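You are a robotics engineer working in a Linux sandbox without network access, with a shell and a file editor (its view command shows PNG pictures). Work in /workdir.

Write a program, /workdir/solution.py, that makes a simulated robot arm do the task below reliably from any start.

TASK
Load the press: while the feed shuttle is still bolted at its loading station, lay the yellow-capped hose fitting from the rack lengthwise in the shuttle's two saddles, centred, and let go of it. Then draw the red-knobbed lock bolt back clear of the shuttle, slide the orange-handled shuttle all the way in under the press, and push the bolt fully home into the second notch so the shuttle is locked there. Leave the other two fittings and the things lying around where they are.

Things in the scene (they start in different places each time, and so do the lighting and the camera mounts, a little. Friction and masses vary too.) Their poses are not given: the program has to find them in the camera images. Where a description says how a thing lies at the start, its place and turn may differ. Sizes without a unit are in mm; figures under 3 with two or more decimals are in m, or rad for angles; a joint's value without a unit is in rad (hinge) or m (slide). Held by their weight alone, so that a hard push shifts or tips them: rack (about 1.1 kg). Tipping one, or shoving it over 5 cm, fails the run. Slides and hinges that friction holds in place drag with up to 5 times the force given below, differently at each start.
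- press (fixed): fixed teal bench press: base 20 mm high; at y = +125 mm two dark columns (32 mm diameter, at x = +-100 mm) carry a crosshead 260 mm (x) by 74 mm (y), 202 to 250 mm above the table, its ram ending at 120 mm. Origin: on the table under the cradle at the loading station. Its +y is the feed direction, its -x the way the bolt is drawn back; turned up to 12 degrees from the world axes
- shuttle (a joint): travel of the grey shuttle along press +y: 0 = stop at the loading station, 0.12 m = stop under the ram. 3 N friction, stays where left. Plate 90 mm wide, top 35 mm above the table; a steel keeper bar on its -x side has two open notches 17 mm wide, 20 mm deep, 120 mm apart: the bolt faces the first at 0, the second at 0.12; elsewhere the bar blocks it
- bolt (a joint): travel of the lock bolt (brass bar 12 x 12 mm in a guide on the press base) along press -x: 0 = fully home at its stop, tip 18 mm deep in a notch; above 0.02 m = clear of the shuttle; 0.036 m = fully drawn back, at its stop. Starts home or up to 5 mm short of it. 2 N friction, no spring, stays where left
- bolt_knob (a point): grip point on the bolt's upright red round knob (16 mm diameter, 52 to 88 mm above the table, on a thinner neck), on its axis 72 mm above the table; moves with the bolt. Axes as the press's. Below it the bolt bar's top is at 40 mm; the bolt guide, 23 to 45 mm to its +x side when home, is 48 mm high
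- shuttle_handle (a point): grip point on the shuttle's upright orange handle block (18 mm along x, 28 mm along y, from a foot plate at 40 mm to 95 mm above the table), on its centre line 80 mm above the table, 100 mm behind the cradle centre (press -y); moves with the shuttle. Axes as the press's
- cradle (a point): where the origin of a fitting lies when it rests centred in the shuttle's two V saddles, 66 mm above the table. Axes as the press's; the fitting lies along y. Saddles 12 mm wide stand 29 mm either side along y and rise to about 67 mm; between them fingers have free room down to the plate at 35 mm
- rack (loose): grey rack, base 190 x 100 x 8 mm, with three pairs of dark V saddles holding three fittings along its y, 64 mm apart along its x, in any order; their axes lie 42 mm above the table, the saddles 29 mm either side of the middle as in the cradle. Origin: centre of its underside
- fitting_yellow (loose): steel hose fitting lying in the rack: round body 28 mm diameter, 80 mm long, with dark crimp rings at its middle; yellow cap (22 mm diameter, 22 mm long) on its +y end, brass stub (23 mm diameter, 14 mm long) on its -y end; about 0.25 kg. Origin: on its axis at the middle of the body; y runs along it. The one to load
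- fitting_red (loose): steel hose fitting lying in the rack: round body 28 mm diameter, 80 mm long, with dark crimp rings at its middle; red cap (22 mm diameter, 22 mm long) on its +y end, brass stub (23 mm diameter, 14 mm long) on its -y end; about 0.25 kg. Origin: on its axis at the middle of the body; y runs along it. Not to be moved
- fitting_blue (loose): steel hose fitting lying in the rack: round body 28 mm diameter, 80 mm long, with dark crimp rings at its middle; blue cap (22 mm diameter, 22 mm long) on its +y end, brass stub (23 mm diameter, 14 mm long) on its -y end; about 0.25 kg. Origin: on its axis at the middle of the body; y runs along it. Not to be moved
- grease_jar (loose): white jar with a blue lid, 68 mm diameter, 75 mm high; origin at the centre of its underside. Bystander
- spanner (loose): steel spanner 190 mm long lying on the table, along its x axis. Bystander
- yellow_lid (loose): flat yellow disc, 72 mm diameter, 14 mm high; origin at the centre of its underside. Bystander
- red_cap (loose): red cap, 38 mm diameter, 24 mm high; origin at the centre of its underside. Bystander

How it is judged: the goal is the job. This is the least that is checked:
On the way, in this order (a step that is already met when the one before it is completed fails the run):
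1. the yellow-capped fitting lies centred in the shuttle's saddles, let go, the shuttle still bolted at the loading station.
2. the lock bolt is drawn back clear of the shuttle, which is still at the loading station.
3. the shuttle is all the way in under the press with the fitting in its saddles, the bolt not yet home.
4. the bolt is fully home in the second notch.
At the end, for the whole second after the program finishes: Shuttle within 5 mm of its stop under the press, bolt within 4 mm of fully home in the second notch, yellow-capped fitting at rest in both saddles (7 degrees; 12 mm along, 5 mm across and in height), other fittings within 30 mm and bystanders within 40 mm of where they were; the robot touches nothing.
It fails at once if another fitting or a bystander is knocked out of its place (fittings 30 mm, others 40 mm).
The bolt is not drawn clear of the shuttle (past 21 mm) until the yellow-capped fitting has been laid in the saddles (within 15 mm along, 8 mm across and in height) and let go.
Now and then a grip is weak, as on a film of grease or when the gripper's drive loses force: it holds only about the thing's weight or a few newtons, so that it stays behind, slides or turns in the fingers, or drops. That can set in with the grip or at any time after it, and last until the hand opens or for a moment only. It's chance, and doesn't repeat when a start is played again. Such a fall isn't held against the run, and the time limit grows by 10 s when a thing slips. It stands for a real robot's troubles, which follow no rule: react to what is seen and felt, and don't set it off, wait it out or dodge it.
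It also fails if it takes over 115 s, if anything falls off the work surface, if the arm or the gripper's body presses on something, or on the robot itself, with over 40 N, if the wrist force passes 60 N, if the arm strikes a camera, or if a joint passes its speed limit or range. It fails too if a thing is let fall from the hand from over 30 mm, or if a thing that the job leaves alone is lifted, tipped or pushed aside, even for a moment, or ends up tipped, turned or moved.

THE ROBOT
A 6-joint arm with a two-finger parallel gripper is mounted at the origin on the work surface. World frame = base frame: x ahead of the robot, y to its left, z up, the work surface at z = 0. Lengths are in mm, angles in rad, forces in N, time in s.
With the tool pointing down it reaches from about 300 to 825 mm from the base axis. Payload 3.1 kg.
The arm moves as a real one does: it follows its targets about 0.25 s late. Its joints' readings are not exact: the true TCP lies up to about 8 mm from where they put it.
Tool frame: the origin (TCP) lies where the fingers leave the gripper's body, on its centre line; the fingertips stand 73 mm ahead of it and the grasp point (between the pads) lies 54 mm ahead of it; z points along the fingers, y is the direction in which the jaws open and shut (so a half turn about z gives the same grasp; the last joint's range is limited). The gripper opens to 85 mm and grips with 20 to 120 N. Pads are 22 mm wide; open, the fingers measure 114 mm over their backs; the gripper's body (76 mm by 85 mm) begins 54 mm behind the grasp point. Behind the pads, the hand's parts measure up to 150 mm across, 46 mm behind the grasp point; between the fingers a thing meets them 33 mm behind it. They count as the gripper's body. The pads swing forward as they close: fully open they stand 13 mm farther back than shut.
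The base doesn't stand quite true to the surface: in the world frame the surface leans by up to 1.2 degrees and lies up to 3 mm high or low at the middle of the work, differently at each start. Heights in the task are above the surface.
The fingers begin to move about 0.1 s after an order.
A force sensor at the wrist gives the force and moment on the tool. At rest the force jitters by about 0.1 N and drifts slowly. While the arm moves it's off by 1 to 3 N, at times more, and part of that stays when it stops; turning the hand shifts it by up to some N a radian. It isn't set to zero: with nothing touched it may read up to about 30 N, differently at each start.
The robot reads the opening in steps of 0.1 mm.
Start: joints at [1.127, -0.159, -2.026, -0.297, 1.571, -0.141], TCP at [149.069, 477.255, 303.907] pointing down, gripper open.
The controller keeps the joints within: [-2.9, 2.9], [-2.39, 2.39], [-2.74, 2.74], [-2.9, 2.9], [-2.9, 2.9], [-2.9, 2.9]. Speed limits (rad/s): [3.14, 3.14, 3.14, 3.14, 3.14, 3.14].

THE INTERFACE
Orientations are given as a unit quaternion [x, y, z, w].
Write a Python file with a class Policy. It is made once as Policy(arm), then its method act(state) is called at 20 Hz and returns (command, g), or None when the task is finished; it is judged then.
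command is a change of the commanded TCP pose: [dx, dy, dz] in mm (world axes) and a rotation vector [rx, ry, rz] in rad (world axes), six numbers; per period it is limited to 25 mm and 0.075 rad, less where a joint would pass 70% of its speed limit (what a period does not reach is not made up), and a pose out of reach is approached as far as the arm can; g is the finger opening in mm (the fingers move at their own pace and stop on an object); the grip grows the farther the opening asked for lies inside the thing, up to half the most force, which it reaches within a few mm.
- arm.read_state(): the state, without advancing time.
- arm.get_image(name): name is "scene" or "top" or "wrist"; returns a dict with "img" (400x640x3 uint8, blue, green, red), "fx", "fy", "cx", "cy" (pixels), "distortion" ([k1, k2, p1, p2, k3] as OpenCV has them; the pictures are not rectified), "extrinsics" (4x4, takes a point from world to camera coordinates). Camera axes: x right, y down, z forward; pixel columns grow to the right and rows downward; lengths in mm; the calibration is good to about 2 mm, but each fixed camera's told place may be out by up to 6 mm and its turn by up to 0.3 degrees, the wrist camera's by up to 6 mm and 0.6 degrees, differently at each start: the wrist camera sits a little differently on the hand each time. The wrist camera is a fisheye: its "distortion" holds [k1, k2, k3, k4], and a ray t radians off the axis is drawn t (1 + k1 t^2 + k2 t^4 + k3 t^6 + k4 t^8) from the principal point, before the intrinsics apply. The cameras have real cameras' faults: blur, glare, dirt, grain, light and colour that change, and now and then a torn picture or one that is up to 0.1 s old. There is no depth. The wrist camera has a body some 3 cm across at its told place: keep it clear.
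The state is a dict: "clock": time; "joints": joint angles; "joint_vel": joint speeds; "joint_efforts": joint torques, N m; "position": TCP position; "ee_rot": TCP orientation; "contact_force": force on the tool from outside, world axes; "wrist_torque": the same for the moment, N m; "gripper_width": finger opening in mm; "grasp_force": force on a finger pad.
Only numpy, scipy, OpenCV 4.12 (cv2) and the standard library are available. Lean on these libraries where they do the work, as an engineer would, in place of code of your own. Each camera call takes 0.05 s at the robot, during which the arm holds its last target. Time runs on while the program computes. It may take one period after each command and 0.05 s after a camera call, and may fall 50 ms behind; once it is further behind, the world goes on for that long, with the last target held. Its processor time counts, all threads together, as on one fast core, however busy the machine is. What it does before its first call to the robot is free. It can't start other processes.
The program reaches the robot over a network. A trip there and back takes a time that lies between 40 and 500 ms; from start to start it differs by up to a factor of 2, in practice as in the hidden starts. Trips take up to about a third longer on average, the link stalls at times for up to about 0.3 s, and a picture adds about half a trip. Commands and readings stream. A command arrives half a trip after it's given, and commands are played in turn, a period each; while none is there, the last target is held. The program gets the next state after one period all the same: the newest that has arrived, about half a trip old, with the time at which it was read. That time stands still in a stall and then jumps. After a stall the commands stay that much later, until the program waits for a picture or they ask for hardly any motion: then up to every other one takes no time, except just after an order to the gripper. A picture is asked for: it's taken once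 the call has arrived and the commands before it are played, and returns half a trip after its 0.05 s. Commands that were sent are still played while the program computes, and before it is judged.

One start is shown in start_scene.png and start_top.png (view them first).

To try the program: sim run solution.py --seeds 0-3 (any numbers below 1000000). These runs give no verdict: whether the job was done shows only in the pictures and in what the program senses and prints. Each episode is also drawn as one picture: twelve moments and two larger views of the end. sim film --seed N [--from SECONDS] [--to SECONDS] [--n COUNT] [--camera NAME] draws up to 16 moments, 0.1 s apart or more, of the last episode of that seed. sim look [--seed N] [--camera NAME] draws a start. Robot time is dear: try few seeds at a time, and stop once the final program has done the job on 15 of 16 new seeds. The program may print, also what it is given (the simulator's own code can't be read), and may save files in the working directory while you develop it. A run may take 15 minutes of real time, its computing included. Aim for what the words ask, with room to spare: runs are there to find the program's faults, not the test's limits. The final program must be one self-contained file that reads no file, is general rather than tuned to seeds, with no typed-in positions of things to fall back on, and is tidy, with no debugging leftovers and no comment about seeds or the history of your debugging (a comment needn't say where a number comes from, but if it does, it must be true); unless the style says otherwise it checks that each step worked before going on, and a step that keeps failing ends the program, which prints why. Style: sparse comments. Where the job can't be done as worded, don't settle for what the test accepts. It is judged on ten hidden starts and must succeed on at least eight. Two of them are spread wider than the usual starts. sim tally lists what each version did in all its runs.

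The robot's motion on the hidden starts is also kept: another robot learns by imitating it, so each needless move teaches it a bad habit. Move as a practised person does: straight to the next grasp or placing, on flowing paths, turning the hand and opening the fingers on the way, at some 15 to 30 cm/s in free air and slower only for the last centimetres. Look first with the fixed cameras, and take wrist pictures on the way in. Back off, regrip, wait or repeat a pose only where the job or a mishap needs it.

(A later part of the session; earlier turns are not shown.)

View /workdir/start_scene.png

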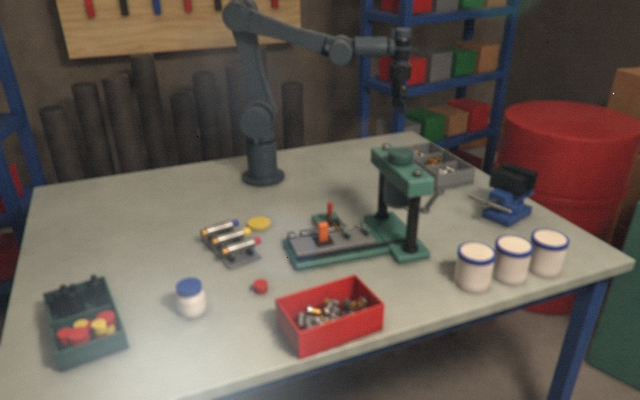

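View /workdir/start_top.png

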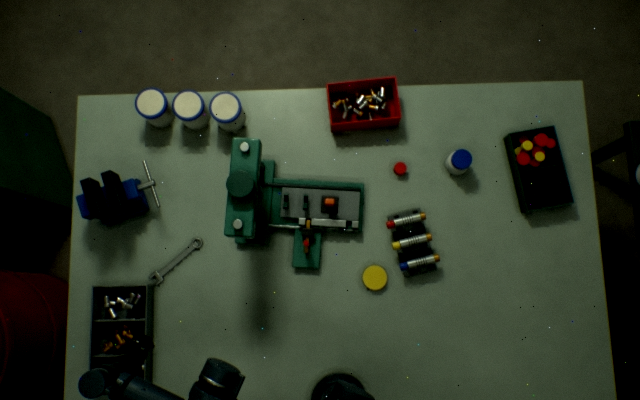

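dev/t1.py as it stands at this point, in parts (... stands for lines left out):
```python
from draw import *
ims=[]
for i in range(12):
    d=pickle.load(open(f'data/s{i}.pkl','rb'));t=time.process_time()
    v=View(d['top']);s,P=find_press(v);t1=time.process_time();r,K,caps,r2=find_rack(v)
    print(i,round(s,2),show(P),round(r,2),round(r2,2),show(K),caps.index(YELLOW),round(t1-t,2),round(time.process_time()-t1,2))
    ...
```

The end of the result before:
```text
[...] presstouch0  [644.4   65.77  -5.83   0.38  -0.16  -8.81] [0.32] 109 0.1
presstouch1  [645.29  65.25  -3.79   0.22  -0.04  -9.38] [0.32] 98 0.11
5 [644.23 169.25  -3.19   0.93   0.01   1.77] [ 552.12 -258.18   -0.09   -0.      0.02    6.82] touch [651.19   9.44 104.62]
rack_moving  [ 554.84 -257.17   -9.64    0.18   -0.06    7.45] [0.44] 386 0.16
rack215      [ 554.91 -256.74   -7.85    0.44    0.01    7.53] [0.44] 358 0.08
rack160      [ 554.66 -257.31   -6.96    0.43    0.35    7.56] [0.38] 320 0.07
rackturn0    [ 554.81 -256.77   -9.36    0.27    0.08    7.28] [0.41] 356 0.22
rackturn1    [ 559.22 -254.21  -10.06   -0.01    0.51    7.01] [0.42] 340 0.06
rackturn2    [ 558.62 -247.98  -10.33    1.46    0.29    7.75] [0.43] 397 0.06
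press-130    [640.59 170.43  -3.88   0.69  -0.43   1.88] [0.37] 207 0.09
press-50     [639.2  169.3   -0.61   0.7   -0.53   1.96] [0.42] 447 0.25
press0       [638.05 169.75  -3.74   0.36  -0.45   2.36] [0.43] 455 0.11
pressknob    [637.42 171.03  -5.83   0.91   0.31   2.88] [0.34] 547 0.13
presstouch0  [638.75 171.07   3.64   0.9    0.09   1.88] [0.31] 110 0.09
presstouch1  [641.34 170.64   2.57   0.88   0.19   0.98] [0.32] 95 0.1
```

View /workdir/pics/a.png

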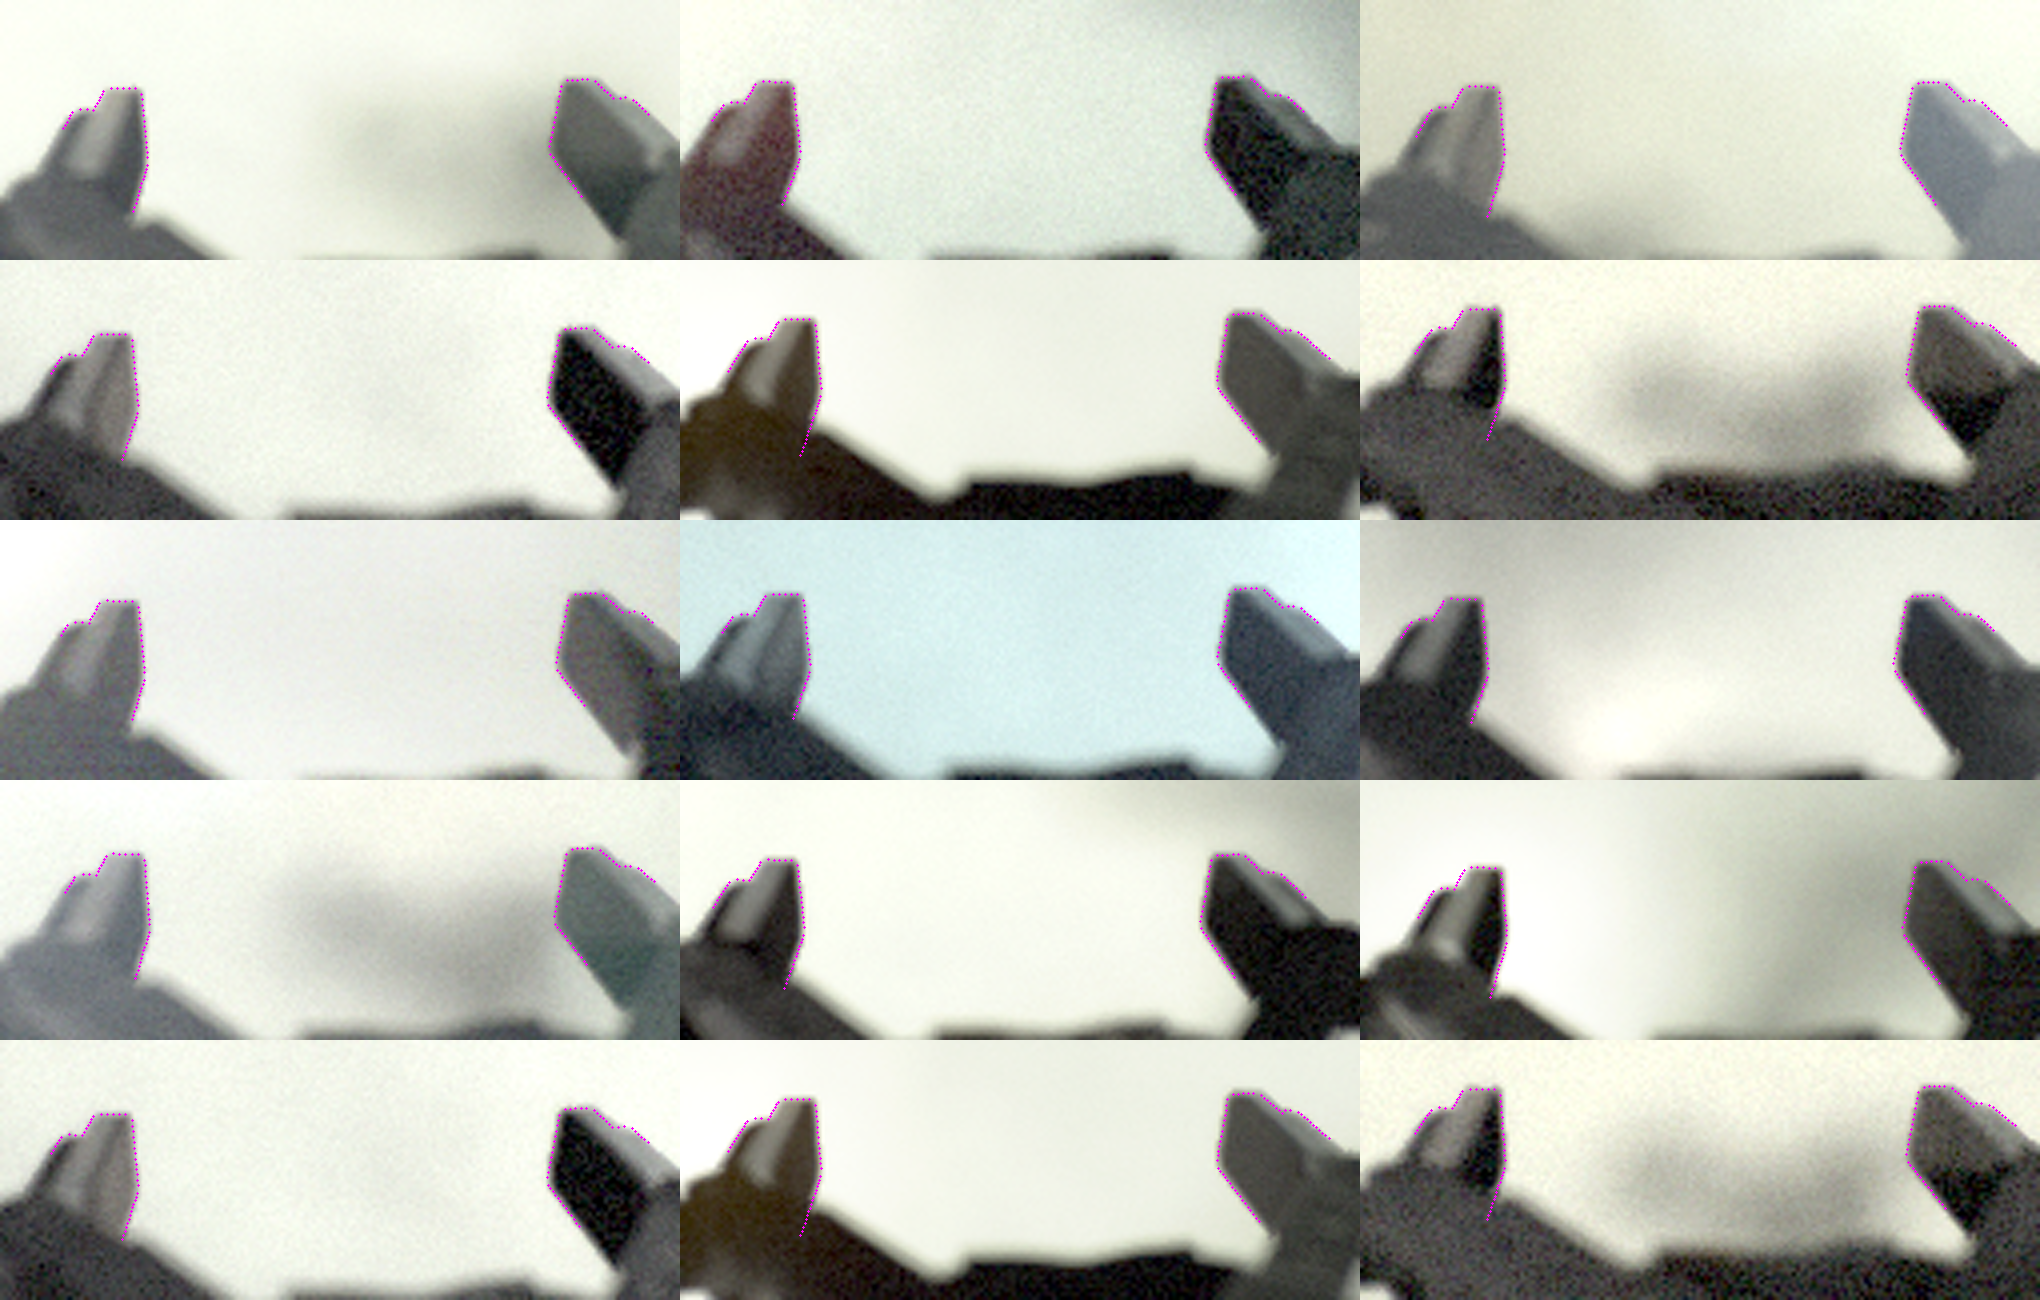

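```bash
cd /workdir; cat > solution.py <<'E'
"""Load the press: lay the yellow fitting in the shuttle, unbolt it, feed it in, bolt it again.

Things are found by fitting the edges of simple solid models to the pictures. Units: mm, rad, N, s.
"""
import itertools

import cv2
import numpy as np
from scipy.spatial.transform import Rotation

cv2.setNumThreads(1)

X, Y, Z = np.eye(3)
PERIOD = 0.05

# The hand frame lies at the grasp point: jaws along x, z up, the camera on its -y side.
HAND_IN_TOOL = np.array([[0, -1, 0, 0], [-1, 0, 0, 0], [0, 0, -1, 54], [0, 0, 0, 1.0]])
START_TCP = np.array([149.069, 477.255, 303.907])
START_YAW = 1.127 + 0.141 + np.pi / 2

# Rough surface colours, BGR.
TABLE = (165, 170, 165)
TEAL = (90, 112, 50)
DEEP_TEAL = (60, 75, 38)
GREY = (105, 102, 102)
DEEP_GREY = (70, 68, 68)
STEEL = (140, 138, 138)
DARK = (32, 30, 30)
BRASS = (35, 115, 170)
ORANGE = (35, 100, 225)
RED = (30, 30, 185)
YELLOW = (40, 180, 205)
BLUE = (175, 70, 25)
OPPONENT = np.float32([[.2, .2, .2], [0, -.8, .8], [-.7, .35, .35]]).T


class Failure(Exception):
    pass


def pose(position, rotvec=(0, 0, 0)):
    T = np.eye(4)
    T[:3, :3] = cv2.Rodrigues(np.array(rotvec, float))[0]
    T[:3, 3] = position
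    return T


def apply(T, points):
    return np.asarray(points, float) @ T[:3, :3].T + T[:3, 3]


def unit(v):
    return v / (np.linalg.norm(v, axis=-1, keepdims=True) + 1e-9)


def yaw_of(T):
    return np.arctan2(-T[0, 1], T[1, 1])


def around(T, xs=(0,), ys=(0,), zs=(0,), turns=(0,), axis=Z):
    shifts = np.array(list(itertools.product(xs, ys, zs)), float)
    poses = np.repeat([pose((0, 0, 0), a * axis) for a in turns], len(shifts), 0)
    poses[:, :3, 3] = np.tile(shifts, (len(turns), 1))
    return T @ poses


def spread(limit, step):
    return np.arange(-limit, limit + step / 2, step)


# Models: lists of (bounds, cylinder axis or None, colour). Sizes not given are read from pictures.

def box(x, y, z, colour):
    return np.sort(np.array([x, y, z], float)).T, None, colour


def cylinder(axis, centre, radius, span, colour):
    bounds = [(c - radius, c + radius) for c in centre]
    bounds.insert(axis, span)
    return np.array(bounds, float).T, axis, colour


def shifted(solids, offset):
    return [(bounds + offset, axis, colour) for bounds, axis, colour in solids]


CRADLE = np.array([0.0, 0.0, 66.0])
KNOB_GRIP = np.array([-120.0, -40.0, 78.0])
# High on the handle, so that fingers which slip off it pass over the fitting.
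HANDLE_GRIP = np.array([0.0, -101.0, 100.0])
SHUTTLE_TRAVEL = 120.0
BOLT_DRAWN = 29.0

FRAME = [
    box((-75, 75), (-200, 75), (0, 20), TEAL),
    box((-130, 130), (75, 175), (0, 22), TEAL),
    box((-190, -75), (-80, 0), (0, 20), TEAL),
    box((-130, 130), (88, 162), (202, 250), TEAL),
    cylinder(2, (0, 125), 35, (250, 277), DEEP_TEAL),
    cylinder(2, (0, 125), 38, (131, 202), DEEP_GREY),
    *[cylinder(2, (x, 125), 16, (20, 202), DARK) for x in (-100, 100)],
    *[cylinder(2, (x, 125), 11, (250, 264), STEEL) for x in (-100, 100)],
    box((46, 56), (-188, 165), (20, 30), DARK),
    box((-74, -67), (-188, 75), (20, 24), GREY),
    box((-97, -75), (-56, -24), (20, 48), DARK),
]
SHUTTLE = [
    box((-45, 45), (-188, 45), (21, 35), GREY),
    *[box((-64, -46), y, (24, 44), STEEL) for y in ((-31.5, -12), (-151.5, -48.5), (-188, -168.5))],
    box((-25, 25), (-125, -75), (35, 40), DARK),
    box((-8.5, 8.5), (-113, -87), (40, 94), ORANGE),
    *[box((-21, 21), (y - 6, y + 6), (35, 60), DEEP_TEAL) for y in (-29, 29)],
]
BOLT = [
    box((-146, -47), (-46, -34), (28, 40), BRASS),
    cylinder(2, KNOB_GRIP[:2], 8, (52, 88), RED),
]
OPEN_FINGERS = [solid for s in (-1, 1) for solid in (
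    box((s * 43.4, s * 50.8), (-8.4, 11), (-6, 39), DARK),
    box((s * 50.8, s * 54.5), (-8.6, 6), (5.2, 39), DARK))]


def press_model(shuttle, bolt):
    return FRAME + shifted(SHUTTLE, shuttle * Y) + shifted(BOLT, -bolt * X)


def fitting_model(cap=YELLOW):
    return [cylinder(1, (0, 0), 14, (-40, 40), STEEL),
            cylinder(1, (0, 0), 11, (40, 62), cap),
            cylinder(1, (0, 0), 11.5, (-54, -40), BRASS)]


def slot(index):
    return np.array([64.0 * (index - 1), 0, 42])


def rack_model(caps):
    solids = [box((-95, 95), (-50, 50), (0, 8), DEEP_GREY)]
    for i, cap in enumerate(caps):
        saddles = [box((-21, 21), (y - 6, y + 6), (-34, -4), DARK) for y in (-29, 29)]
        solids += shifted(saddles + (fitting_model(cap) if cap else []), slot(i))
    return solids


def hand_model(width):
    h = width / 2
    return [box((-75, 75), (-13, 200), (54, 174), DARK)] + [solid for s in (-1, 1) for solid in (
        box((s * (h - 2), s * (h + 14)), (-12, 14), (-19, 54), DARK),
        box((s * (h - 4), s * (h + 48)), (-20, 22), (31, 74), DARK))]


def cast(solids, eye, rays):
    """Distance to, and index of, the first solid on each ray (-1: none)."""
    rays = np.where(np.abs(rays) < 1e-9, 1e-9, rays).T.copy()
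    depth, index = np.full(rays.shape[1], np.inf), np.full(rays.shape[1], -1)
    for i, (bounds, axis, _) in enumerate(solids):
        a, b = (bounds - eye)[..., None] / rays
        enter, leave = np.minimum(a, b).max(0), np.maximum(a, b).min(0)
        if axis is not None:
            across = [axis - 1, axis - 2]
            o, d = (eye - bounds.mean(0))[across], rays[across]
            dd = (d * d).sum(0)
            mid = -(o @ d) / dd
            half = np.sqrt(np.maximum(mid ** 2 - (o @ o - np.ptp(bounds[:, axis - 1]) ** 2 / 4) / dd, 0))
            enter, leave = np.maximum(enter, mid - half), np.minimum(leave, mid + half)
        hit = (enter < leave) & (enter > 0) & (enter < depth)
        depth[hit], index[hit] = enter[hit], i
    return depth, index


def clearance(solids, T, points):
    """Least distance from the points to the bounding boxes of a model at pose T."""
    p = apply(np.linalg.inv(T), points)
    return min(np.linalg.norm(p - np.clip(p, *bounds), axis=1).min() for bounds, _, _ in solids)


def outline(solid, eye, step):
    """Points and tangents along a solid's edges and silhouette."""
    bounds, axis, _ = solid
    lines, points, tangents = [], [], []
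    if axis is None:
        for k, i, j in itertools.product(range(3), (0, 1), (0, 1)):
            ends = bounds.copy()
            ends[:, k - 1], ends[:, k - 2] = bounds[i, k - 1], bounds[j, k - 2]
            lines.append(ends)
    else:
        along, centre = np.eye(3)[axis], bounds.mean(0)
        radius = np.ptp(bounds[:, axis - 1]) / 2
        ends = centre + np.outer(bounds[:, axis] - centre[axis], along)
        u = (eye - centre) * (1 - along)
        graze = np.arccos(radius / max(np.linalg.norm(u), radius))
        u = unit(u)
        v = np.cross(along, u)
        lines += [ends + radius * (np.cos(a) * u + np.sin(a) * v) for a in (graze, -graze)]
        a = np.linspace(0, 2 * np.pi, max(12, int(6.3 * radius / step)), endpoint=False)[:, None]
        points += [end + radius * (np.cos(a) * u + np.sin(a) * v) for end in ends]
        tangents += [np.cos(a) * v - np.sin(a) * u] * 2
    starts, spans = np.array(lines)[:, 0], np.diff(lines, axis=1)[:, 0]
    lengths = np.linalg.norm(spans, axis=1)
    counts = np.maximum(np.minimum(lengths, np.sqrt(40 * lengths)) / step, 1).round().astype(int)
    line = np.repeat(np.arange(len(lines)), counts)
    share = np.array([(k + 1) / (n + 1) for n in counts for k in range(n)])
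    points.append(starts[line] + share[:, None] * spans[line])
    return np.vstack(points), np.vstack(tangents + [unit(spans)[line]])


def features(bgr, floor=14.0):
    """Log brightness and two log colour ratios: their steps hardly depend on the light."""
    return np.log(np.float32(bgr) + floor) @ OPPONENT


def sample(image, pixels):
    return cv2.remap(image, np.float32(pixels), None, cv2.INTER_LINEAR, borderMode=cv2.BORDER_REPLICATE)


def blur(image, sigma):
    return cv2.GaussianBlur(image, (0, 0), sigma)


class View:
    def __init__(self, shot):
        self.focal = np.array([shot["fx"], shot["fy"]])
        self.centre = np.array([shot["cx"], shot["cy"]])
        self.distortion = np.array(shot["distortion"], float)
        self.fisheye = len(self.distortion) == 4
        self.extrinsics = np.array(shot["extrinsics"], float)
        self.occluders = []
        image = np.float32(shot["img"])
        floor = 1 + 0.09 * float(np.percentile(image[100:300:4, 200:440:4], 80))
        softness = 1.2 if self.fisheye else 0.6
        self.features = features(blur(image, softness), floor)
        self.light = blur(cv2.LUT(shot["img"], np.float32(np.arange(256) + floor) ** 1.6), softness)

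    @property
    def eye(self):
        return np.linalg.inv(self.extrinsics)[:3, 3]

    def project(self, points):
        p, k = apply(self.extrinsics, points), self.distortion
        r = np.sqrt(p[..., 0] ** 2 + p[..., 1] ** 2) + 1e-9
        if self.fisheye:
            t = np.arctan2(r, p[..., 2])
            scale = t * np.polyval([*k[::-1], 1], t * t) / r
        else:
            scale = np.polyval([k[4], k[1], k[0], 1], (r / p[..., 2]) ** 2) / p[..., 2]
        return p[..., :2] * scale[..., None] * self.focal + self.centre

    def at_height(self, pixels, z):
        if not len(pixels):
            return np.zeros((0, 3))
        undistort = cv2.fisheye.undistortPoints if self.fisheye else cv2.undistortPoints
        flat = undistort(((pixels - self.centre) / self.focal)[:, None], np.eye(3), self.distortion)[:, 0]
        rays = np.c_[flat, np.ones(len(flat))] @ self.extrinsics[:3, :3]
        rays = rays[rays[:, 2] < 0]
        return self.eye + rays * (z - self.eye[2]) / rays[:, 2:]

    def shows(self, points):
        pixels = self.project(points)
        shown = ((pixels > 3) & (pixels < np.array(self.light.shape[1::-1]) - 4)).all(1)
        for solids, T in self.occluders:
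            eye = apply(np.linalg.inv(T), self.eye)
            shown &= cast(solids, eye, unit(apply(np.linalg.inv(T), points) - eye))[1] < 0
        return shown

    def spots(self, colour):
        """Pixels of small patches of a colour, strongest first."""
        hue = unit(features(colour)[1:])
        chroma = self.features[..., 1:] - np.median(self.features[100:350:4, 100:540:4, 1:], (0, 1))
        match = np.maximum(chroma @ hue - 1.5 * np.abs(chroma @ np.float32([-hue[1], hue[0]])), 0)
        size = 4 if self.fisheye else 2
        blob = blur(match, size) - blur(match, 3 * size)
        rows, cols = np.nonzero((blob == cv2.dilate(blob, np.ones((13, 13)))) & (blob > 0.01))
        return np.c_[cols, rows][np.argsort(-blob[rows, cols])].astype(float)


class Edges:
    """The colour boundaries that a model at about pose T shows in a view."""

    def __init__(self, view, solids, T, step, context=(), ground=TABLE):
        eye = apply(np.linalg.inv(T), view.eye)
        parts = [outline(solid, eye, step) for solid in solids]
        owner = np.concatenate([np.full(len(p), i) for i, (p, _) in enumerate(parts)])
        points, tangents = (np.vstack(a) for a in zip(*parts))
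        distance = np.linalg.norm(points - eye, axis=1)
        side = unit(np.cross(points - eye, tangents)) * distance[:, None] / view.focal[0]
        scene = [*solids, *context]
        rays = np.vstack([points + k * side for k in (1.2, -1.2, 0.05, -0.05)]) - eye
        depth, index = (a.reshape(4, -1) for a in cast(scene, eye, unit(rays)))
        palette = features([solid[2] for solid in scene] + [ground])
        change = palette[index[0]] - palette[index[1]]
        keep = ((depth[2:].min(0) > distance - 4) & (index[2:] == owner).any(0) & (index[2] != index[3])
                & (np.linalg.norm(change, axis=1) > 0.12) & view.shows(apply(T, points)))
        pixels, ahead, aside = view.project(apply(T, [points, points + tangents, points + side]))
        normals = unit(ahead - pixels)[:, ::-1] * (1, -1)
        normals *= np.sign(((aside - pixels) * normals).sum(1, keepdims=True))
        self.view, self.points, self.owner = view, points[keep], owner[keep]
        self.normals, self.change = normals[keep], unit(change[keep])
        self.reach = 2 if view.fisheye else 1

    def response(self, step):
        """How much of each colour step, shaped (m, edges, 3), is of the expected kind."""
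        along = np.einsum("mnk,nk->mn", step, self.change)
        off = np.sqrt(np.maximum(np.einsum("mnk,mnk->mn", step, step) - along ** 2, 0))
        return np.maximum(along - 0.5 * off, 0)

    def best(self, poses, slack=0.5):
        """Score (0 to 1) and pose of the best matching of the poses."""
        poses, image = np.asarray(poses), self.view.features
        if len(self.points) < 8:
            return 0.0, poses[len(poses) // 2]
        pixels = self.view.project(self.points @ poses[:, :3, :3].transpose(0, 2, 1) + poses[:, None, :3, 3])
        across = (self.reach + slack) * self.normals
        response = self.response(sample(image, pixels + across) - sample(image, pixels - across))
        scores = (response / (response + 0.12)).mean(1)
        return scores.max(), poses[scores.argmax()]

    def match(self, pixels, span):
        """Pixel offset to the best nearby image edge along each normal, and its weight."""
        k = 2 * self.reach
        offsets = spread(span + self.reach + 0.5, 0.5)
        profile = sample(self.view.light, pixels + offsets[:, None, None] * self.normals)
        response = self.response((profile[2 * k:] - profile[:-2 * k]) / profile.mean(0) @ OPPONENT)
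        offsets = offsets[k:-k]
        peak = (response * np.exp(-0.2 * (offsets[:, None] / span) ** 2))[1:-1].argmax(0) + 1
        a, b, c = (response[peak + i, np.arange(len(peak))] for i in (-1, 0, 1))
        fine = np.clip(0.5 * (c - a) / np.maximum(2 * b - a - c, 1e-6), -1, 1)
        return offsets[peak] + 0.5 * fine, b ** 2 / (b ** 2 + 0.01)

    def refine(self, T, sigma, slides=()):
        """Robust Gauss-Newton fit; returns score, pose and the travel of each slide.

        sigma: prior spread of x, y, z, rx, ry, rz in model axes. slides: (solid indices, direction).
        """
        sigma = np.r_[sigma, [5.0] * len(slides)]
        moved = np.zeros(len(sigma))
        if len(self.points) < 8:
            return 0.0, T, moved[6:]
        sliding = [np.outer(np.isin(self.owner, solids), direction) for solids, direction in slides]
        for span in (4, 3, 2, 2):
            p = self.points
            motions = np.stack([p * 0 + a for a in (X, Y, Z)] + [np.cross(a, p) for a in (X, Y, Z)] + sliding)
            pixels = self.view.project(apply(T, p))
            flow = 1e3 * (self.view.project(apply(T, p + 1e-3 * motions)) - pixels)
            J = (flow * self.normals).sum(2).T * sigma
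            offset, weight = self.match(pixels, span)
            step = np.zeros(len(sigma))
            for scale in (span, span / 1.5, span / 2):
                w = weight / (1 + ((offset - J @ step) / scale) ** 2) ** 2
                step = np.linalg.solve(J.T * w @ J + np.eye(len(sigma)), J.T @ (w * offset) - moved)
            moved += step
            step *= sigma
            T = T @ pose(step[:3], step[3:6])
            self.points = p + np.tensordot(step[6:], motions[6:], 1)
        return self.best([T])[0], T, (moved * sigma)[6:]


def ranked(results):
    return sorted(results, key=lambda result: -result[0])


def reachable(points):
    return [p for p in points if p[0] > 100 and 250 < np.hypot(*p[:2]) < 860]


def search(view, solids, anchor, spots, yaws, step=10, ground=TABLE):
    """Score and pose of a model whose anchor point lies at one of the spots."""
    if not len(spots):
        return 0.0, np.eye(4)
    trials = np.vstack([around(pose(spot), turns=yaws) for spot in spots]) @ pose(-anchor)
    T = trials[len(yaws) // 2]
    for _ in range(2):
        edges = Edges(view, solids, T, step, ground=ground)
        _, T = edges.best(trials, 1.5)
    return edges.best(around(T, spread(4, 4), spread(4, 4), turns=spread(.025, .025)))


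def find_press(view):
    solids, anchor = press_model(0, 2.5), np.array([0, -100, 80.0])
    spots = reachable(view.at_height(view.spots(ORANGE), anchor[2]))[:12]
    _, T = search(view, solids, anchor, spots, spread(0.5, 0.04))
    edges = Edges(view, solids, T, 8)
    _, T = edges.best(around(T, spread(12, 4), spread(8, 4), turns=spread(.02, .02)))
    return edges.refine(T, (20, 20, 2, .005, .005, .1))[:2]


def find_rack(view):
    """Score, pose and cap order of the rack; the score is cut if the order is in doubt."""
    spots = {cap: reachable(view.at_height(view.spots(cap), 42))[:8] for cap in (YELLOW, RED, BLUE)}
    trials = []
    for a, b in itertools.combinations(itertools.chain(*spots.values()), 2):
        a, b = sorted((a, b), key=lambda p: p[0])
        yaw = np.arctan2(b[1] - a[1], b[0] - a[0])
        for gap, middle in ((64, -32), (64, 32), (128, 0)):
            if abs(np.linalg.norm(b - a) - gap) < 12:
                trials += list(around(pose((a + b) / 2), turns=yaw + spread(.06, .03)) @ pose((-middle, -51, -42)))
    if not trials:
        return 0.0, None, None
    T = trials[0]
    for step in (14, 7):
        found = []
        for caps in itertools.permutations(spots):
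            edges = Edges(view, rack_model(caps), T, step)
            found.append((*edges.best(trials), caps, edges))
        (lead, T, caps, edges), second = ranked(found)[:2]
        score, T, _ = edges.refine(T, (20, 20, 1, .003, .003, .1))
        trials = [T]
    return min(score, 10 * (lead - second[0])), T, caps


def find_fitting(view):
    """Score and pose of the yellow fitting lying anywhere."""
    pixels = view.spots(YELLOW)
    spots = [p for z in (14, 32, 50, 66) for p in reachable(view.at_height(pixels, z))[:10]]
    return ranked(search(view, fitting_model(), 51 * Y, spots, spread(np.pi, np.pi / 36), 4, ground)
                  for ground in (TABLE, DEEP_GREY))[0]


def track(view, solids, T, doubt):
    """Edges and pose of a model that lies within doubt of T."""
    if doubt:
        grid = spread(doubt, 4)
        _, T = Edges(view, solids, T, 10).best(around(T, grid, grid, spread(doubt / 3, doubt / 3)), 1)
    return Edges(view, solids, T, 4), T


def rounded(points, radius):
    """A polyline with its corners rounded, sampled about every half millimetre."""
    points = np.array(points, float)
    path, u = [points[:1]], np.linspace(0, 1, 200)[:, None]
    legs = np.linalg.norm(np.diff(points, axis=0), axis=1)
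    room = np.minimum(legs / 2, radius)
    for i, corner in enumerate(points[1:-1]):
        before, after = unit(points[i] - corner) * room[i], unit(points[i + 2] - corner) * room[i + 1]
        path.append(corner + (1 - u) ** 2 * before + u ** 2 * after)
    path = np.vstack(path + [points[-1:]])
    s = np.r_[0, np.cumsum(np.linalg.norm(np.diff(path, axis=0), axis=1))]
    return resample(np.linspace(0, s[-1], 5 + int(2 * s[-1])), s, path)


def resample(at, known, rows):
    return np.stack([np.interp(at, known, column) for column in rows.T], 1)


def timed(path, yaws, speed, accel=800.0):
    """Rows of x, y, z, yaw, one per period, slowing in bends and over the last centimetres."""
    ds = max(np.linalg.norm(path[1] - path[0]), 1e-3)
    s = ds * np.arange(len(path))
    u = np.clip(s / (0.93 * s[-1]), 0, 1)
    yaw = yaws[0] + (yaws[1] - yaws[0]) * (8 * u - u ** 8) / 7
    bend = np.linalg.norm(np.gradient(np.gradient(path, axis=0), axis=0), axis=1) / ds ** 2
    bend = blur(bend[:, None], 8)[:, 0]
    limit = np.min([np.full(len(s), speed), np.sqrt(accel / (bend + 1e-6)), 18 + 5 * (s[-1] - s),
                    1.3 * ds / (np.abs(np.gradient(yaw)) + 1e-9)], 0) ** 2
    limit[0] = min(limit[0], 100)
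    ramp = 2 * accel * s
    limit = np.minimum(ramp + np.minimum.accumulate(limit - ramp),
                       np.minimum.accumulate((limit + ramp)[::-1])[::-1] - ramp)
    v = np.sqrt(limit)
    t = np.r_[0, np.cumsum(2 * ds / (v[1:] + v[:-1]))]
    return resample(np.linspace(0, t[-1], 2 + int(t[-1] / PERIOD))[1:], t, np.c_[path, yaw])


class Policy:
    def __init__(self, arm):
        self.arm = arm
        self.state = None
        self.forces = []
        self.goal, self.yaw, self.opening = START_TCP - 54 * Z, START_YAW, 85.0
        self.told_mount = self.mount = None
        self.press = self.rack = self.caps = None
        self.press_fits = []
        self.shuttle, self.bolt = 0.0, 2.5
        self.steps = self.job()

    def act(self, state):
        self.state = state
        self.forces.append(np.array(state["contact_force"]))
        try:
            return next(self.steps, None)
        except Failure as failure:
            print(f"Stopped: {failure}")
            return None

    def job(self):
        self.survey()
        self.calibrate_wrist()
        yield from self.load_fitting()
        yield from self.draw_bolt()
        yield from self.feed_shuttle()
        yield from self.lock_bolt()
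        yield from self.move([self.goal + 60 * Z])

    # Seeing

    def hand_pose(self):
        return pose(self.state["position"], Rotation.from_quat(self.state["ee_rot"]).as_rotvec()) @ HAND_IN_TOOL

    def survey(self):
        presses, racks = [], []
        for camera in ("top", "scene") * 3:
            view = View(self.arm.get_image(camera))
            presses = ranked(presses + [find_press(view)])
            racks = ranked(racks + [find_rack(view)])
            if min(presses[0][0], racks[0][0]) > 0.36:
                break
        if min(presses[0][0], racks[0][0]) < 0.22:
            raise Failure("the fixed cameras do not show the press and the rack")
        _, self.press = presses[0]
        _, self.rack, self.caps = racks[0]
        self.press_fits = [self.press]

    def calibrate_wrist(self):
        """Find where the wrist camera really sits from how it sees the open fingertips."""
        for _ in range(4):
            view = View(self.arm.get_image("wrist"))
            self.state = self.arm.read_state()
            view.extrinsics = self.told_mount = view.extrinsics @ self.hand_pose()
            view.occluders = [(hand_model(100)[::2], np.eye(4))]
            edges = Edges(view, OPEN_FINGERS, np.eye(4), 1.5)
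            _, T = edges.best(around(np.eye(4), spread(8, 2), spread(8, 2), spread(6, 3)))
            score, T, _ = edges.refine(T, (4, 4, 3, 1e-4, 1e-4, .006))
            if score > 0.35:
                self.mount = self.told_mount @ T
                return
        raise Failure("the wrist camera does not show the fingers")

    def wrist_view(self):
        """A wrist picture and the pose of the hand when it was taken."""
        view = View(self.arm.get_image("wrist"))
        self.state = self.arm.read_state()
        hand = np.linalg.inv(view.extrinsics) @ self.told_mount
        view.extrinsics = self.mount @ np.linalg.inv(hand)
        view.occluders = [(hand_model(self.state["gripper_width"]), hand)]
        return view, hand

    def look(self, measure, what, good=0.3):
        """Measure on a wrist picture, and on more of them while the match is poor."""
        results = []
        for _ in range(3):
            results = ranked(results + [measure(*self.wrist_view())])
            if results[0][0] > good:
                break
        if results[0][0] < good / 2:
            raise Failure(f"the wrist camera does not show {what}")
        return results[0][1:]

    def see_rack(self):
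        def measure(view, _):
            edges, T = track(view, rack_model(self.caps), self.rack, 24)
            return edges.refine(T, (20, 20, 6, .006, .006, .02))

        self.rack, _ = self.look(measure, "the rack")
        return self.rack @ pose(slot(self.caps.index(YELLOW)))

    def see_press(self, held=None, find_slides=False):
        """Update the pose of the press and the travel of its slides; returns the view and hand pose."""
        moving = len(FRAME) + np.arange(len(SHUTTLE) + len(BOLT))
        slides = [(moving[len(SHUTTLE):], -X)] + [(moving[:len(SHUTTLE)], Y)] * (self.shuttle > 0)

        def measure(view, hand):
            fitting = self.press @ pose(CRADLE + self.shuttle * Y) if held is None else hand @ held
            view.occluders.append(([cylinder(1, (0, 0), 17, (-60, 68), DARK)], fitting))
            travel = np.array([self.bolt, self.shuttle])
            if find_slides:
                solids = press_model(self.shuttle, self.bolt)
                for i, ((own, direction), limit) in enumerate(zip(slides, (36, SHUTTLE_TRAVEL))):
                    edges = Edges(view, [solids[k] for k in own], self.press, 4, FRAME)
                    shifts = np.arange(-2, limit + 3) - travel[i]
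                    _, T = edges.best([self.press @ pose(d * direction) for d in shifts], 1)
                    travel[i] += (np.linalg.inv(self.press) @ T)[:3, 3] @ direction
            doubt = 24 if len(self.press_fits) == 1 else 4
            edges, T = track(view, press_model(*travel[::-1]), self.press, doubt)
            score, T, moved = edges.refine(T, (doubt, doubt, doubt / 3, .004, .004, .006), slides)
            travel[:len(moved)] += moved
            view.occluders.pop()
            return score, T, travel, view, hand

        T, (self.bolt, self.shuttle), view, hand = self.look(measure, "the press")
        self.press_fits.append(T)
        fits = np.array(self.press_fits)
        position = np.average(fits[1:, :3, 3], 0, 2.0 ** np.arange(len(fits) - 1))
        self.press = pose(position, Rotation.from_matrix(fits[:, :3, :3]).mean().as_rotvec())
        return view, hand

    def see_held(self, view, hand, held):
        """Pose of the fitting in the hand; it may have slid or pitched between the pads."""
        T = hand @ held
        edges = Edges(view, fitting_model(), T, 3, ground=DEEP_GREY)
        kept, _ = edges.best(around(T, ys=spread(3, 1)))
        trials = around(T, ys=spread(20, 2.5), zs=np.arange(-15, 4, 3), turns=spread(.6, .1), axis=X)
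        score, T = edges.best(trials)
        if score < 1.25 * kept:
            return held
        _, T, _ = Edges(view, fitting_model(), T, 3, ground=DEEP_GREY).refine(T, (.5, 5, 3, .05, 1e-4, .01))
        return np.linalg.inv(hand) @ T

    def see_seated(self, view):
        """Pose of the fitting if it lies along the saddles, else None."""
        T = self.press @ pose(CRADLE)
        edges = Edges(view, fitting_model(), T, 2.5, shifted(SHUTTLE, -CRADLE))
        _, T = edges.best(around(T, spread(2, 2), spread(24, 1.5)))
        score, T, _ = edges.refine(T, (1, 5, .3, .002, 1e-4, .005))
        return T if score > 0.2 else None

    # Moving

    def command(self, goal, yaw):
        step = np.r_[goal - self.goal, 0, 0, yaw - self.yaw]
        self.goal, self.yaw = goal, yaw
        return step, self.opening

    def hold(self, periods):
        for _ in range(periods):
            yield self.command(self.goal, self.yaw)

    def force(self, periods=2):
        return np.median(self.forces[-periods:], 0)

    def holds(self, width):
        return abs(self.state["gripper_width"] - width) < 3

    def move(self, points, yaw=None, speed=280, radius=120, until=None):
        """Follow a rounded path through the points; True if `until` cut it short."""
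        yaws = self.yaw, self.yaw if yaw is None else yaw
        for row in timed(rounded([self.goal, *points], radius), yaws, speed):
            if until and until():
                return True
            yield self.command(row[:3], row[3])
        return False

    def hop(self, point, opening):
        """Arch over the things on the press and come down on one of its points."""
        target = apply(self.press, point)
        self.opening = opening
        via = []
        if np.linalg.norm(target - self.goal) > 6:
            via = [np.r_[p[:2], self.press[2, 3] + 145] for p in (self.goal, target)]
        yield from self.move([*via, target], yaw_of(self.press), radius=35)

    def grip(self, width, squeeze):
        """Close on a thing of the given width; True if it is there."""
        while self.opening > width - squeeze:
            self.opening = max(self.opening - 3, width - squeeze)
            yield from self.hold(1)
        widths = {}
        for _ in range(30):
            widths[self.state["clock"]] = self.state["gripper_width"]
            last = list(widths.values())[-2:]
            if len(last) == 2 and last[1] < width + 3 and np.ptp(last) < 0.5:
                break
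            yield from self.hold(1)
        return self.holds(width) and self.state["grasp_force"] > 0.5

    def release(self, opening):
        self.opening = opening
        yield from self.hold(5)

    def slide(self, direction, distance, speed, width, feel=0.0):
        """Move a gripped slide, yielding sideways. With `feel`, creep from that far before the
        expected stop to twice as far past it; True if the stop is felt."""
        direction = self.press[:3, :3] @ direction
        run = max(distance - feel, 0.1)
        steps = np.diff(np.r_[0, timed(rounded([0 * X, run * X], 0), (0, 0), speed, 300)[:, 0]])
        steps = np.r_[steps, np.full(int(3 * feel / (4 * PERIOD)), 4 * PERIOD)]
        start, drags = self.goal, []
        for step in steps:
            force = self.force() - self.free_force
            drag = -force @ direction
            gone = (self.hand_pose()[:3, 3] - start) @ direction
            if 2 < gone < run:
                drags.append(drag)
            usual = np.median(drags[-10:]) if len(drags) > 3 else 15
            if drag > (usual + 6 if feel and gone > run - 2 else 35):
                return True
            if self.state["gripper_width"] < width - 2.5:
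                return False
            aside = force + drag * direction
            aside -= np.clip(aside, -3, 3)
            yield self.command(self.goal + step * direction + 0.08 * PERIOD * aside, self.yaw)
        return False

    # The job

    def load_fitting(self):
        yield from self.approach_rack()
        fitting = self.see_rack()
        for _ in range(5):
            held = yield from self.pick(fitting)
            fitting = None if held is None else (yield from self.place(held))
            if fitting is None:
                fitting = yield from self.recover_fitting()
            elif abs((np.linalg.inv(self.press) @ fitting)[1, 3]) < 6:
                return
        raise Failure("the fitting could not be laid centred in the saddles")

    def approach_rack(self):
        target = apply(self.rack, slot(self.caps.index(YELLOW))) + 65 * Z
        # Pass outside the arm's inner reach, and over the crosshead if that is near.
        via = (self.goal + target) / 2
        via = np.r_[unit(via[:2]) * max(np.linalg.norm(via[:2]), 375), self.goal[2]]
        points = [via, target + 70 * Z, target]
        while via[2] < 450 and clearance(FRAME[3:], self.press, rounded([self.goal, *points], 250)[::20]) < 95:
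            via[2] += 15
        self.opening = 50
        yield from self.move(points, yaw_of(self.rack), radius=250)

    def pick(self, fitting):
        """Grip the fitting at its middle; returns its pose in the hand, or None."""
        target = fitting[:3, 3].copy()
        target[2] = max(target[2], self.rack[2, 3] + 25)
        yaw = self.grip_yaw(fitting)
        rest = self.force(5)
        above = np.r_[target[:2], (self.goal[2] + target[2]) / 2 + 0.1]
        if (yield from self.move([above, target], yaw, 150, until=lambda: self.force()[2] - rest[2] > 12)):
            return None
        if not (yield from self.grip(28, 10)):
            return None
        held = np.linalg.inv(pose(target, yaw * Z)) @ fitting
        return held

    def grip_yaw(self, fitting):
        """Hand yaw for the fitting: cap forward, unless the last joint or the press forbids it."""
        centre = np.arctan2(fitting[1, 3], fitting[0, 3]) + np.pi / 2
        for flip in (0, np.pi):
            yaw = centre + (yaw_of(fitting) + flip - centre + np.pi) % (2 * np.pi) - np.pi
            camera = apply(pose(fitting[:3, 3], yaw * Z) @ np.linalg.inv(self.mount), (0, 0, 0))
            if abs(yaw - centre) < 2.75 and clearance(FRAME, self.press, [camera, camera + 70 * Z]) > 30:
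                return yaw
        raise Failure("the fitting lies where the hand cannot grip it")

    def place(self, held):
        """Carry the fitting to the saddles and let go; returns its pose there, or None if it is lost."""
        def lost():
            return self.state["gripper_width"] < 22

        cradle, yaw = apply(self.press, CRADLE), yaw_of(self.press)
        hang = -held[2, 3]
        if np.linalg.norm(cradle - self.goal) < 30 and abs(yaw - self.yaw) < 0.2:
            points = [self.goal + 15 * Z, cradle + 20 * Z]
        else:
            height = cradle[2] + 80 + hang
            points = [np.r_[self.goal[:2], height], np.r_[cradle[:2], height], cradle + (35 + hang) * Z]
        if (yield from self.move(points, yaw, radius=60, until=lost)):
            return None
        view, hand = self.see_press(held)
        if lost():
            return None
        held = self.see_held(view, hand, held)
        yaw = yaw_of(self.press)
        target = apply(self.press, CRADLE - held[:3, 3] * (0, 1, 1)) + 29 * abs(held[2, 1]) * Z
        rest = np.array(self.state["contact_force"])
        above = np.r_[target[:2], (self.goal[2] + target[2]) / 2 + 3]
        if not (yield from self.move([above, target + 3 * Z], yaw, 100, until=lambda: self.force()[2] - rest[2] > 8)):
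            yield from self.move([target - 6 * Z], speed=5, until=lambda: self.force()[2] - rest[2] > 4)
        yield from self.release(48)
        view, _ = self.see_press()
        return self.see_seated(view)

    def recover_fitting(self):
        """Find a fitting that got away, and come to hover over it."""
        self.opening = 48
        height = self.press[2, 3] + 160
        yield from self.move([np.r_[self.goal[:2], height]])
        raise Failure("lost")

    def take(self, point, width, squeeze):
        yield from self.hop(point, 40)
        self.free_force = self.force(6)
        return (yield from self.grip(width, squeeze))

    def draw_bolt(self):
        for _ in range(4):
            # Gripping a little behind the knob keeps the jaws from forcing the bolt against its stop.
            gripped = yield from self.take(KNOB_GRIP - (self.bolt + 1) * X, 16, 4)
            if gripped:
                yield from self.slide(-X, BOLT_DRAWN - self.bolt - 1, 60, 16)
                self.bolt = BOLT_DRAWN
            yield from self.release(40)
            self.see_press(find_slides=True)
            if self.bolt > 24:
                return
        raise Failure("the bolt does not come clear of the shuttle")

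    def feed_shuttle(self):
        for _ in range(4):
            felt = False
            if (yield from self.take(HANDLE_GRIP + self.shuttle * Y, 18, 6)):
                felt = yield from self.slide(Y, SHUTTLE_TRAVEL - self.shuttle, 100, 18, 2.5)
                self.shuttle = SHUTTLE_TRAVEL
            yield from self.release(40)
            self.see_press(find_slides=True)
            if self.shuttle > SHUTTLE_TRAVEL - (3 if felt else 1.2):
                return
        raise Failure("the shuttle does not reach its stop under the press")

    def lock_bolt(self):
        for _ in range(4):
            felt = False
            if (yield from self.take(KNOB_GRIP - self.bolt * X, 16, 4)):
                felt = yield from self.slide(X, self.bolt, 30, 16, 3.5)
                self.bolt = 0.0
            yield from self.release(40)
            self.see_press(find_slides=True)
            if self.bolt < (3.5 if felt else 1.5):
                return
        raise Failure("the bolt does not go home into the second notch")
E
cat > dev/tail.py <<'E'

import pickle, time, inspect
np.set_printoptions(precision=1,suppress=True,linewidth=200)
def _s(T): return np.r_[T[:3,3],np.degrees(Rotation.from_matrix(T[:3,:3]).as_rotvec())]
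class _Arm:
    def __init__(s,arm,p): s.a=arm;s.p=p;s.read_state=arm.read_state
    def get_image(s,n):
        c=s.a.get_image(n);p=s.p
        p.shots.append(dict(c,name=n,st=s.a.read_state(),ctx={k:(list(v) if isinstance(v,list) else v) for k,v in p.__dict__.items() if k in('press','rack','caps','press_fits','shuttle','bolt','mount','told_mount','goal','yaw','opening')},who=[f.function for f in inspect.stack(0)[1:6]]));return c
_Base=Policy
class Policy(_Base):
    def __init__(s,arm):
        s.shots=[];s.log=[];s.pk=0;s.pv=np.zeros(3);super().__init__(_Arm(arm,s))
    def say(s,*a):
        print(f"{s.state['clock']:5.1f} F{s.pv}",*a);s.pk=0
    def dump(s):
        P=s.press_fits[0] if s.press_fits else np.eye(4)
        s.fn=f'data/r_{P[0,3]:.0f}_{P[1,3]:.0f}.pkl';pickle.dump((s.shots,s.log),open(s.fn,'wb'))
    def act(s,st):
        try: r=super().act(st)
        except Exception: s.dump();raise
        s.log.append((st,s.goal+54*Z,s.yaw,s.opening));f=st['contact_force']-s.forces[0];n=np.linalg.norm(f)
        if n>s.pk:s.pk=n;s.pv=f
        if r is None: s.dump();s.say('end',s.fn)
        elif n>30 and len(s.log)%3==0: s.dump()
        return r
    def look(s,m,what,*a,**k):
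        def mm(*a):
            r=m(*a);s.say(what,round(float(r[0]),2),_s(r[1]),r[2] if len(r)>2 else '');return r
        return super().look(mm,what,*a,**k)
    def see_held(s,*a):
        r=super().see_held(*a)
        if r is not a[2]:s.say('HELD MOVED',_s(r))
        return r
    def see_seated(s,*a):
        r=super().see_seated(*a);s.say('seated',None if r is None else _s(np.linalg.inv(s.press)@r)[:3]);return r
    def grip(s,*a):
        r=yield from super().grip(*a);s.say('grip',r,round(s.state['gripper_width'],1),round(s.state['grasp_force'],1));return r
    def slide(s,*a):
        g=s.hand_pose()[:3,3];r=yield from super().slide(*a);s.say('slide',r,round(a[1],1),(s.hand_pose()[:3,3]-g)@s.press[:3,:3],round(s.state['gripper_width'],1),round(s.state['grasp_force'],1));return r
    def recover_fitting(s,*a):
        s.say('RECOVER',s.goal);r=yield from super().recover_fitting(*a);s.say('found',_s(r));s.dump();return r
E
cat > dev/run.sh <<'E'
cd /workdir; cat solution.py dev/tail.py $2 > dev/logged.py; sim run dev/logged.py --seeds $1
E
cat > dev/t6.py <<'E'
import sys,pickle,time;sys.path.insert(0,'/workdir')
from solution import *
np.set_printoptions(precision=1,suppress=True,linewidth=200)
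def show(T):return None if T is None else np.r_[T[:3,3],np.degrees(Rotation.from_matrix(T[:3,:3]).as_rotvec())]
for i in range(12):
    d=pickle.load(open(f'data/s{i}.pkl','rb'))
    for n in('top','scene'):
        t=time.process_time();v=View(d[n]);s,P=find_press(v);r,K,caps=find_rack(v);t=time.process_time()-t;f,F=find_fitting(v)
        print(i,f'{n:5s} {s:.2f}',show(P),f'{r:.2f}',K is not None and show(K)[[0,1,5]],caps and caps.index(YELLOW),round(t,2),f'{f:.2f}',show(F)[[0,1,2,5]])
    class A:
        get_image=staticmethod(lambda n:d[n]);read_state=staticmethod(lambda:d['st'])
    p=Policy(A);p.survey();p.calibrate_wrist();G=[];C=[]
    for c,g in p.approach_rack():G.append(p.goal);C.append(c)
    G=np.array(G);C=np.array(C);print('    ',show(np.linalg.inv(p.told_mount)@p.mount),len(G)/20,np.hypot(*G[:,:2].T).min().round(),G[:,2].max().round(),np.abs(C[:,5]).max().round(3),np.linalg.norm(C[:,:3],axis=1).max().round(1))
print(np.linalg.norm(C[:,:3],axis=1)*20)
E
OMP_NUM_THREADS=1 python3 dev/t6.py
```

```text
0 top   0.54 [571.1 147.2   0.8   0.1   0.2  -3.9] 0.67 [ 442.2 -219.7    4.3] 2 1.46 0.75 [ 504.8 -209.7   66.     3.6]
0 scene 0.43 [555.  154.8   1.9   0.2   0.1  -3.9] 0.51 [ 430.5 -215.7    4.2] 2 0.23 0.56 [ 472.5 -204.4   32.    -0. ]
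     [-2.2  3.4  1.3  0.  -0.   0.4] 3.6 368.0 250.0 0.057 14.0
1 top   0.61 [570.3 215.3  -0.9   0.3   0.2  10.1] 0.67 [ 442.  -227.2   -2.3] 0 0.23 0.64 [ 377.3 -224.5   50.    -3.6]
1 scene 0.36 [580.5 203.6  -0.7  -0.1   0.2   9.9] 0.48 [ 452.  -237.6   -3. ] 0 0.2 0.57 [ 363.  -231.1   32.    -5. ]
     [ 3.6  2.4  0.8 -0.  -0.   0.1] 3.5 349.0 250.0 0.061 13.9
2 top   0.55 [607.8 -19.3  -0.5   0.2   0.    0.1] 0.63 [ 480.7 -436.2   -9. ] 2 0.29 0.82 [ 545.2 -448.9   32.   -10. ]
2 scene 0.51 [596.1 -14.3  -0.1   0.6  -0.4  -0.1] 0.48 [ 484.2 -436.8   -8.5] 2 0.2 0.61 [ 499.9 -444.7   14.    -8.6]
     [-1.3  4.6 -1.1 -0.   0.  -0.3] 4.4 343.0 250.0 0.049 14.0
3 top   0.56 [647.5 142.5   0.1  -0.2  -0.2   2. ] 0.63 [ 528.7 -242.5  -11.3] 0 0.21 0.75 [ 461.9 -229.6   50.   -13.6]
3 scene 0.46 [646.  144.5  -3.2   0.1  -0.6   2. ] 0.51 [ 539.9 -243.3  -10.8] 0 0.2 0.60 [ 431.  -222.5   14.   -13.6]
     [-0.7 -0.3  2.5 -0.  -0.   0. ] 3.6 364.0 250.0 0.062 13.9
4 top   0.67 [641.6  58.8   0.3  -0.2   0.2 -10. ] 0.62 [ 505.4 -349.3  -11.1] 1 0.21 0.62 [ 503.3 -341.3   66.   -13.6]
4 scene 0.47 [636.8  58.2   2.6  -0.2   0.2  -9.6] 0.09 [808.5 -63.  -69.6] 2 0.2 0.53 [ 478.8 -349.4   32.   -11.4]
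     [-0.4 -1.2 -4.3 -0.  -0.   0.3] 4.05 355.0 250.0 0.054 13.9
5 top   0.57 [643.8 167.4  -1.5   0.4   0.    1.7] 0.66 [ 552.2 -257.7    7. ] 2 0.28 0.72 [ 620.  -255.3   14.     6.4]
5 scene 0.48 [636.5 165.9   0.3   0.3  -0.1   2. ] 0.16 [ 685.5 -355.7    0.2] 0 0.23 0.56 [ 655.1 -263.5   66.     6.4]
     [-1.8 -4.1 -2.5 -0.   0.  -0.2] 3.9 383.0 250.0 0.051 14.0
6 top   0.66 [613.8 126.5   1.   -0.1   0.2   8.5] 0.65 [ 532.9 -285.8   -9.1] 0 0.21 0.69 [ 472.8 -281.8   14.    -8.6]
6 scene 0.47 [607.1 124.3   2.4  -0.    0.1   8. ] 0.36 [ 522.7 -287.7   -9.3] 0 0.22 0.45 [ 439.7 -274.1   32.   -13.6]
     [-2.3  0.4  4.  -0.  -0.   0.2] 3.75 361.0 250.0 0.059 14.0
7 top   0.62 [631.5  42.3  -0.5   0.4  -0.1   8.4] 0.54 [ 537.9 -375.6    0.7] 1 0.2 0.72 [ 541.2 -384.3   14.     5. ]
7 scene 0.51 [617.7  52.5   2.4   0.6  -0.3   7.8] 0.48 [ 532.8 -370.6    0.7] 1 0.23 0.59 [ 547.2 -372.2   50.     3.6]
     [ 1.2  0.2  1.2 -0.  -0.   0.2] 4.2 352.0 250.0 0.048 13.8
8 top   0.67 [621.6 185.4   1.   -0.3   0.1   6.5] 0.68 [ 540.6 -262.6   -4.5] 0 0.22 0.68 [ 476.7 -251.3   66.    -6.4]
8 scene 0.50 [628.9 186.3  -3.6  -0.2  -0.2   6.2] 0.42 [ 551.4 -261.3   -4.4] 0 0.18 0.52 [ 470.3 -251.7   32.    -8.6]
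     [ 1.7  1.7  1.3 -0.   0.  -0.3] 3.7 363.0 250.0 0.058 14.0
9 top   0.56 [680.2  98.6   0.   -0.2   0.4   6. ] 0.61 [ 557.7 -262.6   14.8] 2 0.19 0.72 [ 621.3 -247.8   32.    15. ]
9 scene 0.44 [671.9  97.8  -0.5  -0.3  -0.    5.8] 0.52 [ 545.6 -263.8   14.5] 2 0.18 0.57 [ 639.5 -253.    66.    10. ]
     [-2.9  0.2  1.2 -0.   0.  -0.1] 3.9 385.0 250.0 0.048 13.9
10 top   0.66 [569.3  59.1   0.8   0.2   0.5  -8.1] 0.66 [ 427.3 -337.4   11.8] 0 0.18 0.70 [ 364.8 -351.2   32.    11.4]
10 scene 0.40 [573.2  62.5   1.2   0.1   0.   -8.4] 0.55 [ 433.9 -335.5   11. ] 0 0.27 0.58 [ 410.2 -349.7   66.    13.6]
     [ 3.4  3.5 -2.9 -0.  -0.   0.2] 3.95 347.0 250.0 0.048 13.9
11 top   0.52 [571.4 154.3   0.4  -0.2  -0.2  -1.4] 0.39 [ 504.6 -277.8   -2.6] 1 0.2 0.41 [ 505.3 -276.2   50.    -6.4]
11 scene 0.51 [572.1 149.3  -2.5  -0.3  -0.3  -2. ] 0.42 [ 504.8 -282.7   -2.7] 1 0.18 0.60 [ 490.8 -280.6   32.    -3.6]
     [-1.8  4.7 -0.9  0.   0.   0. ] 3.8 362.0 250.0 0.056 14.0
[ 29.9  69.7 109.5 149.3 189.1 228.9 267.6 279.3 279.3 279.3 279.3 279.3 279.3 279.3 279.3 279.3 279.3 279.3 279.3 279.3 279.3 279.3 279.3 279.3 279.3 279.3 279.3 279.3 279.3 279.3 279.3 279.3 279.3
 279.3 279.3 279.3 279.3 279.3 279.3 279.3 279.3 279.3 279.3 279.3 279.3 279.3 279.3 279.3 279.3 279.3 279.3 279.3 279.3 279.3 279.3 279.3 279.3 279.3 279.3 279.3 279.3 265.9 226.7 186.8 146.9 121.7
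 144.  149.8 116.9  91.1  71.   55.3  43.2  33.5  26.3  20.4]
```

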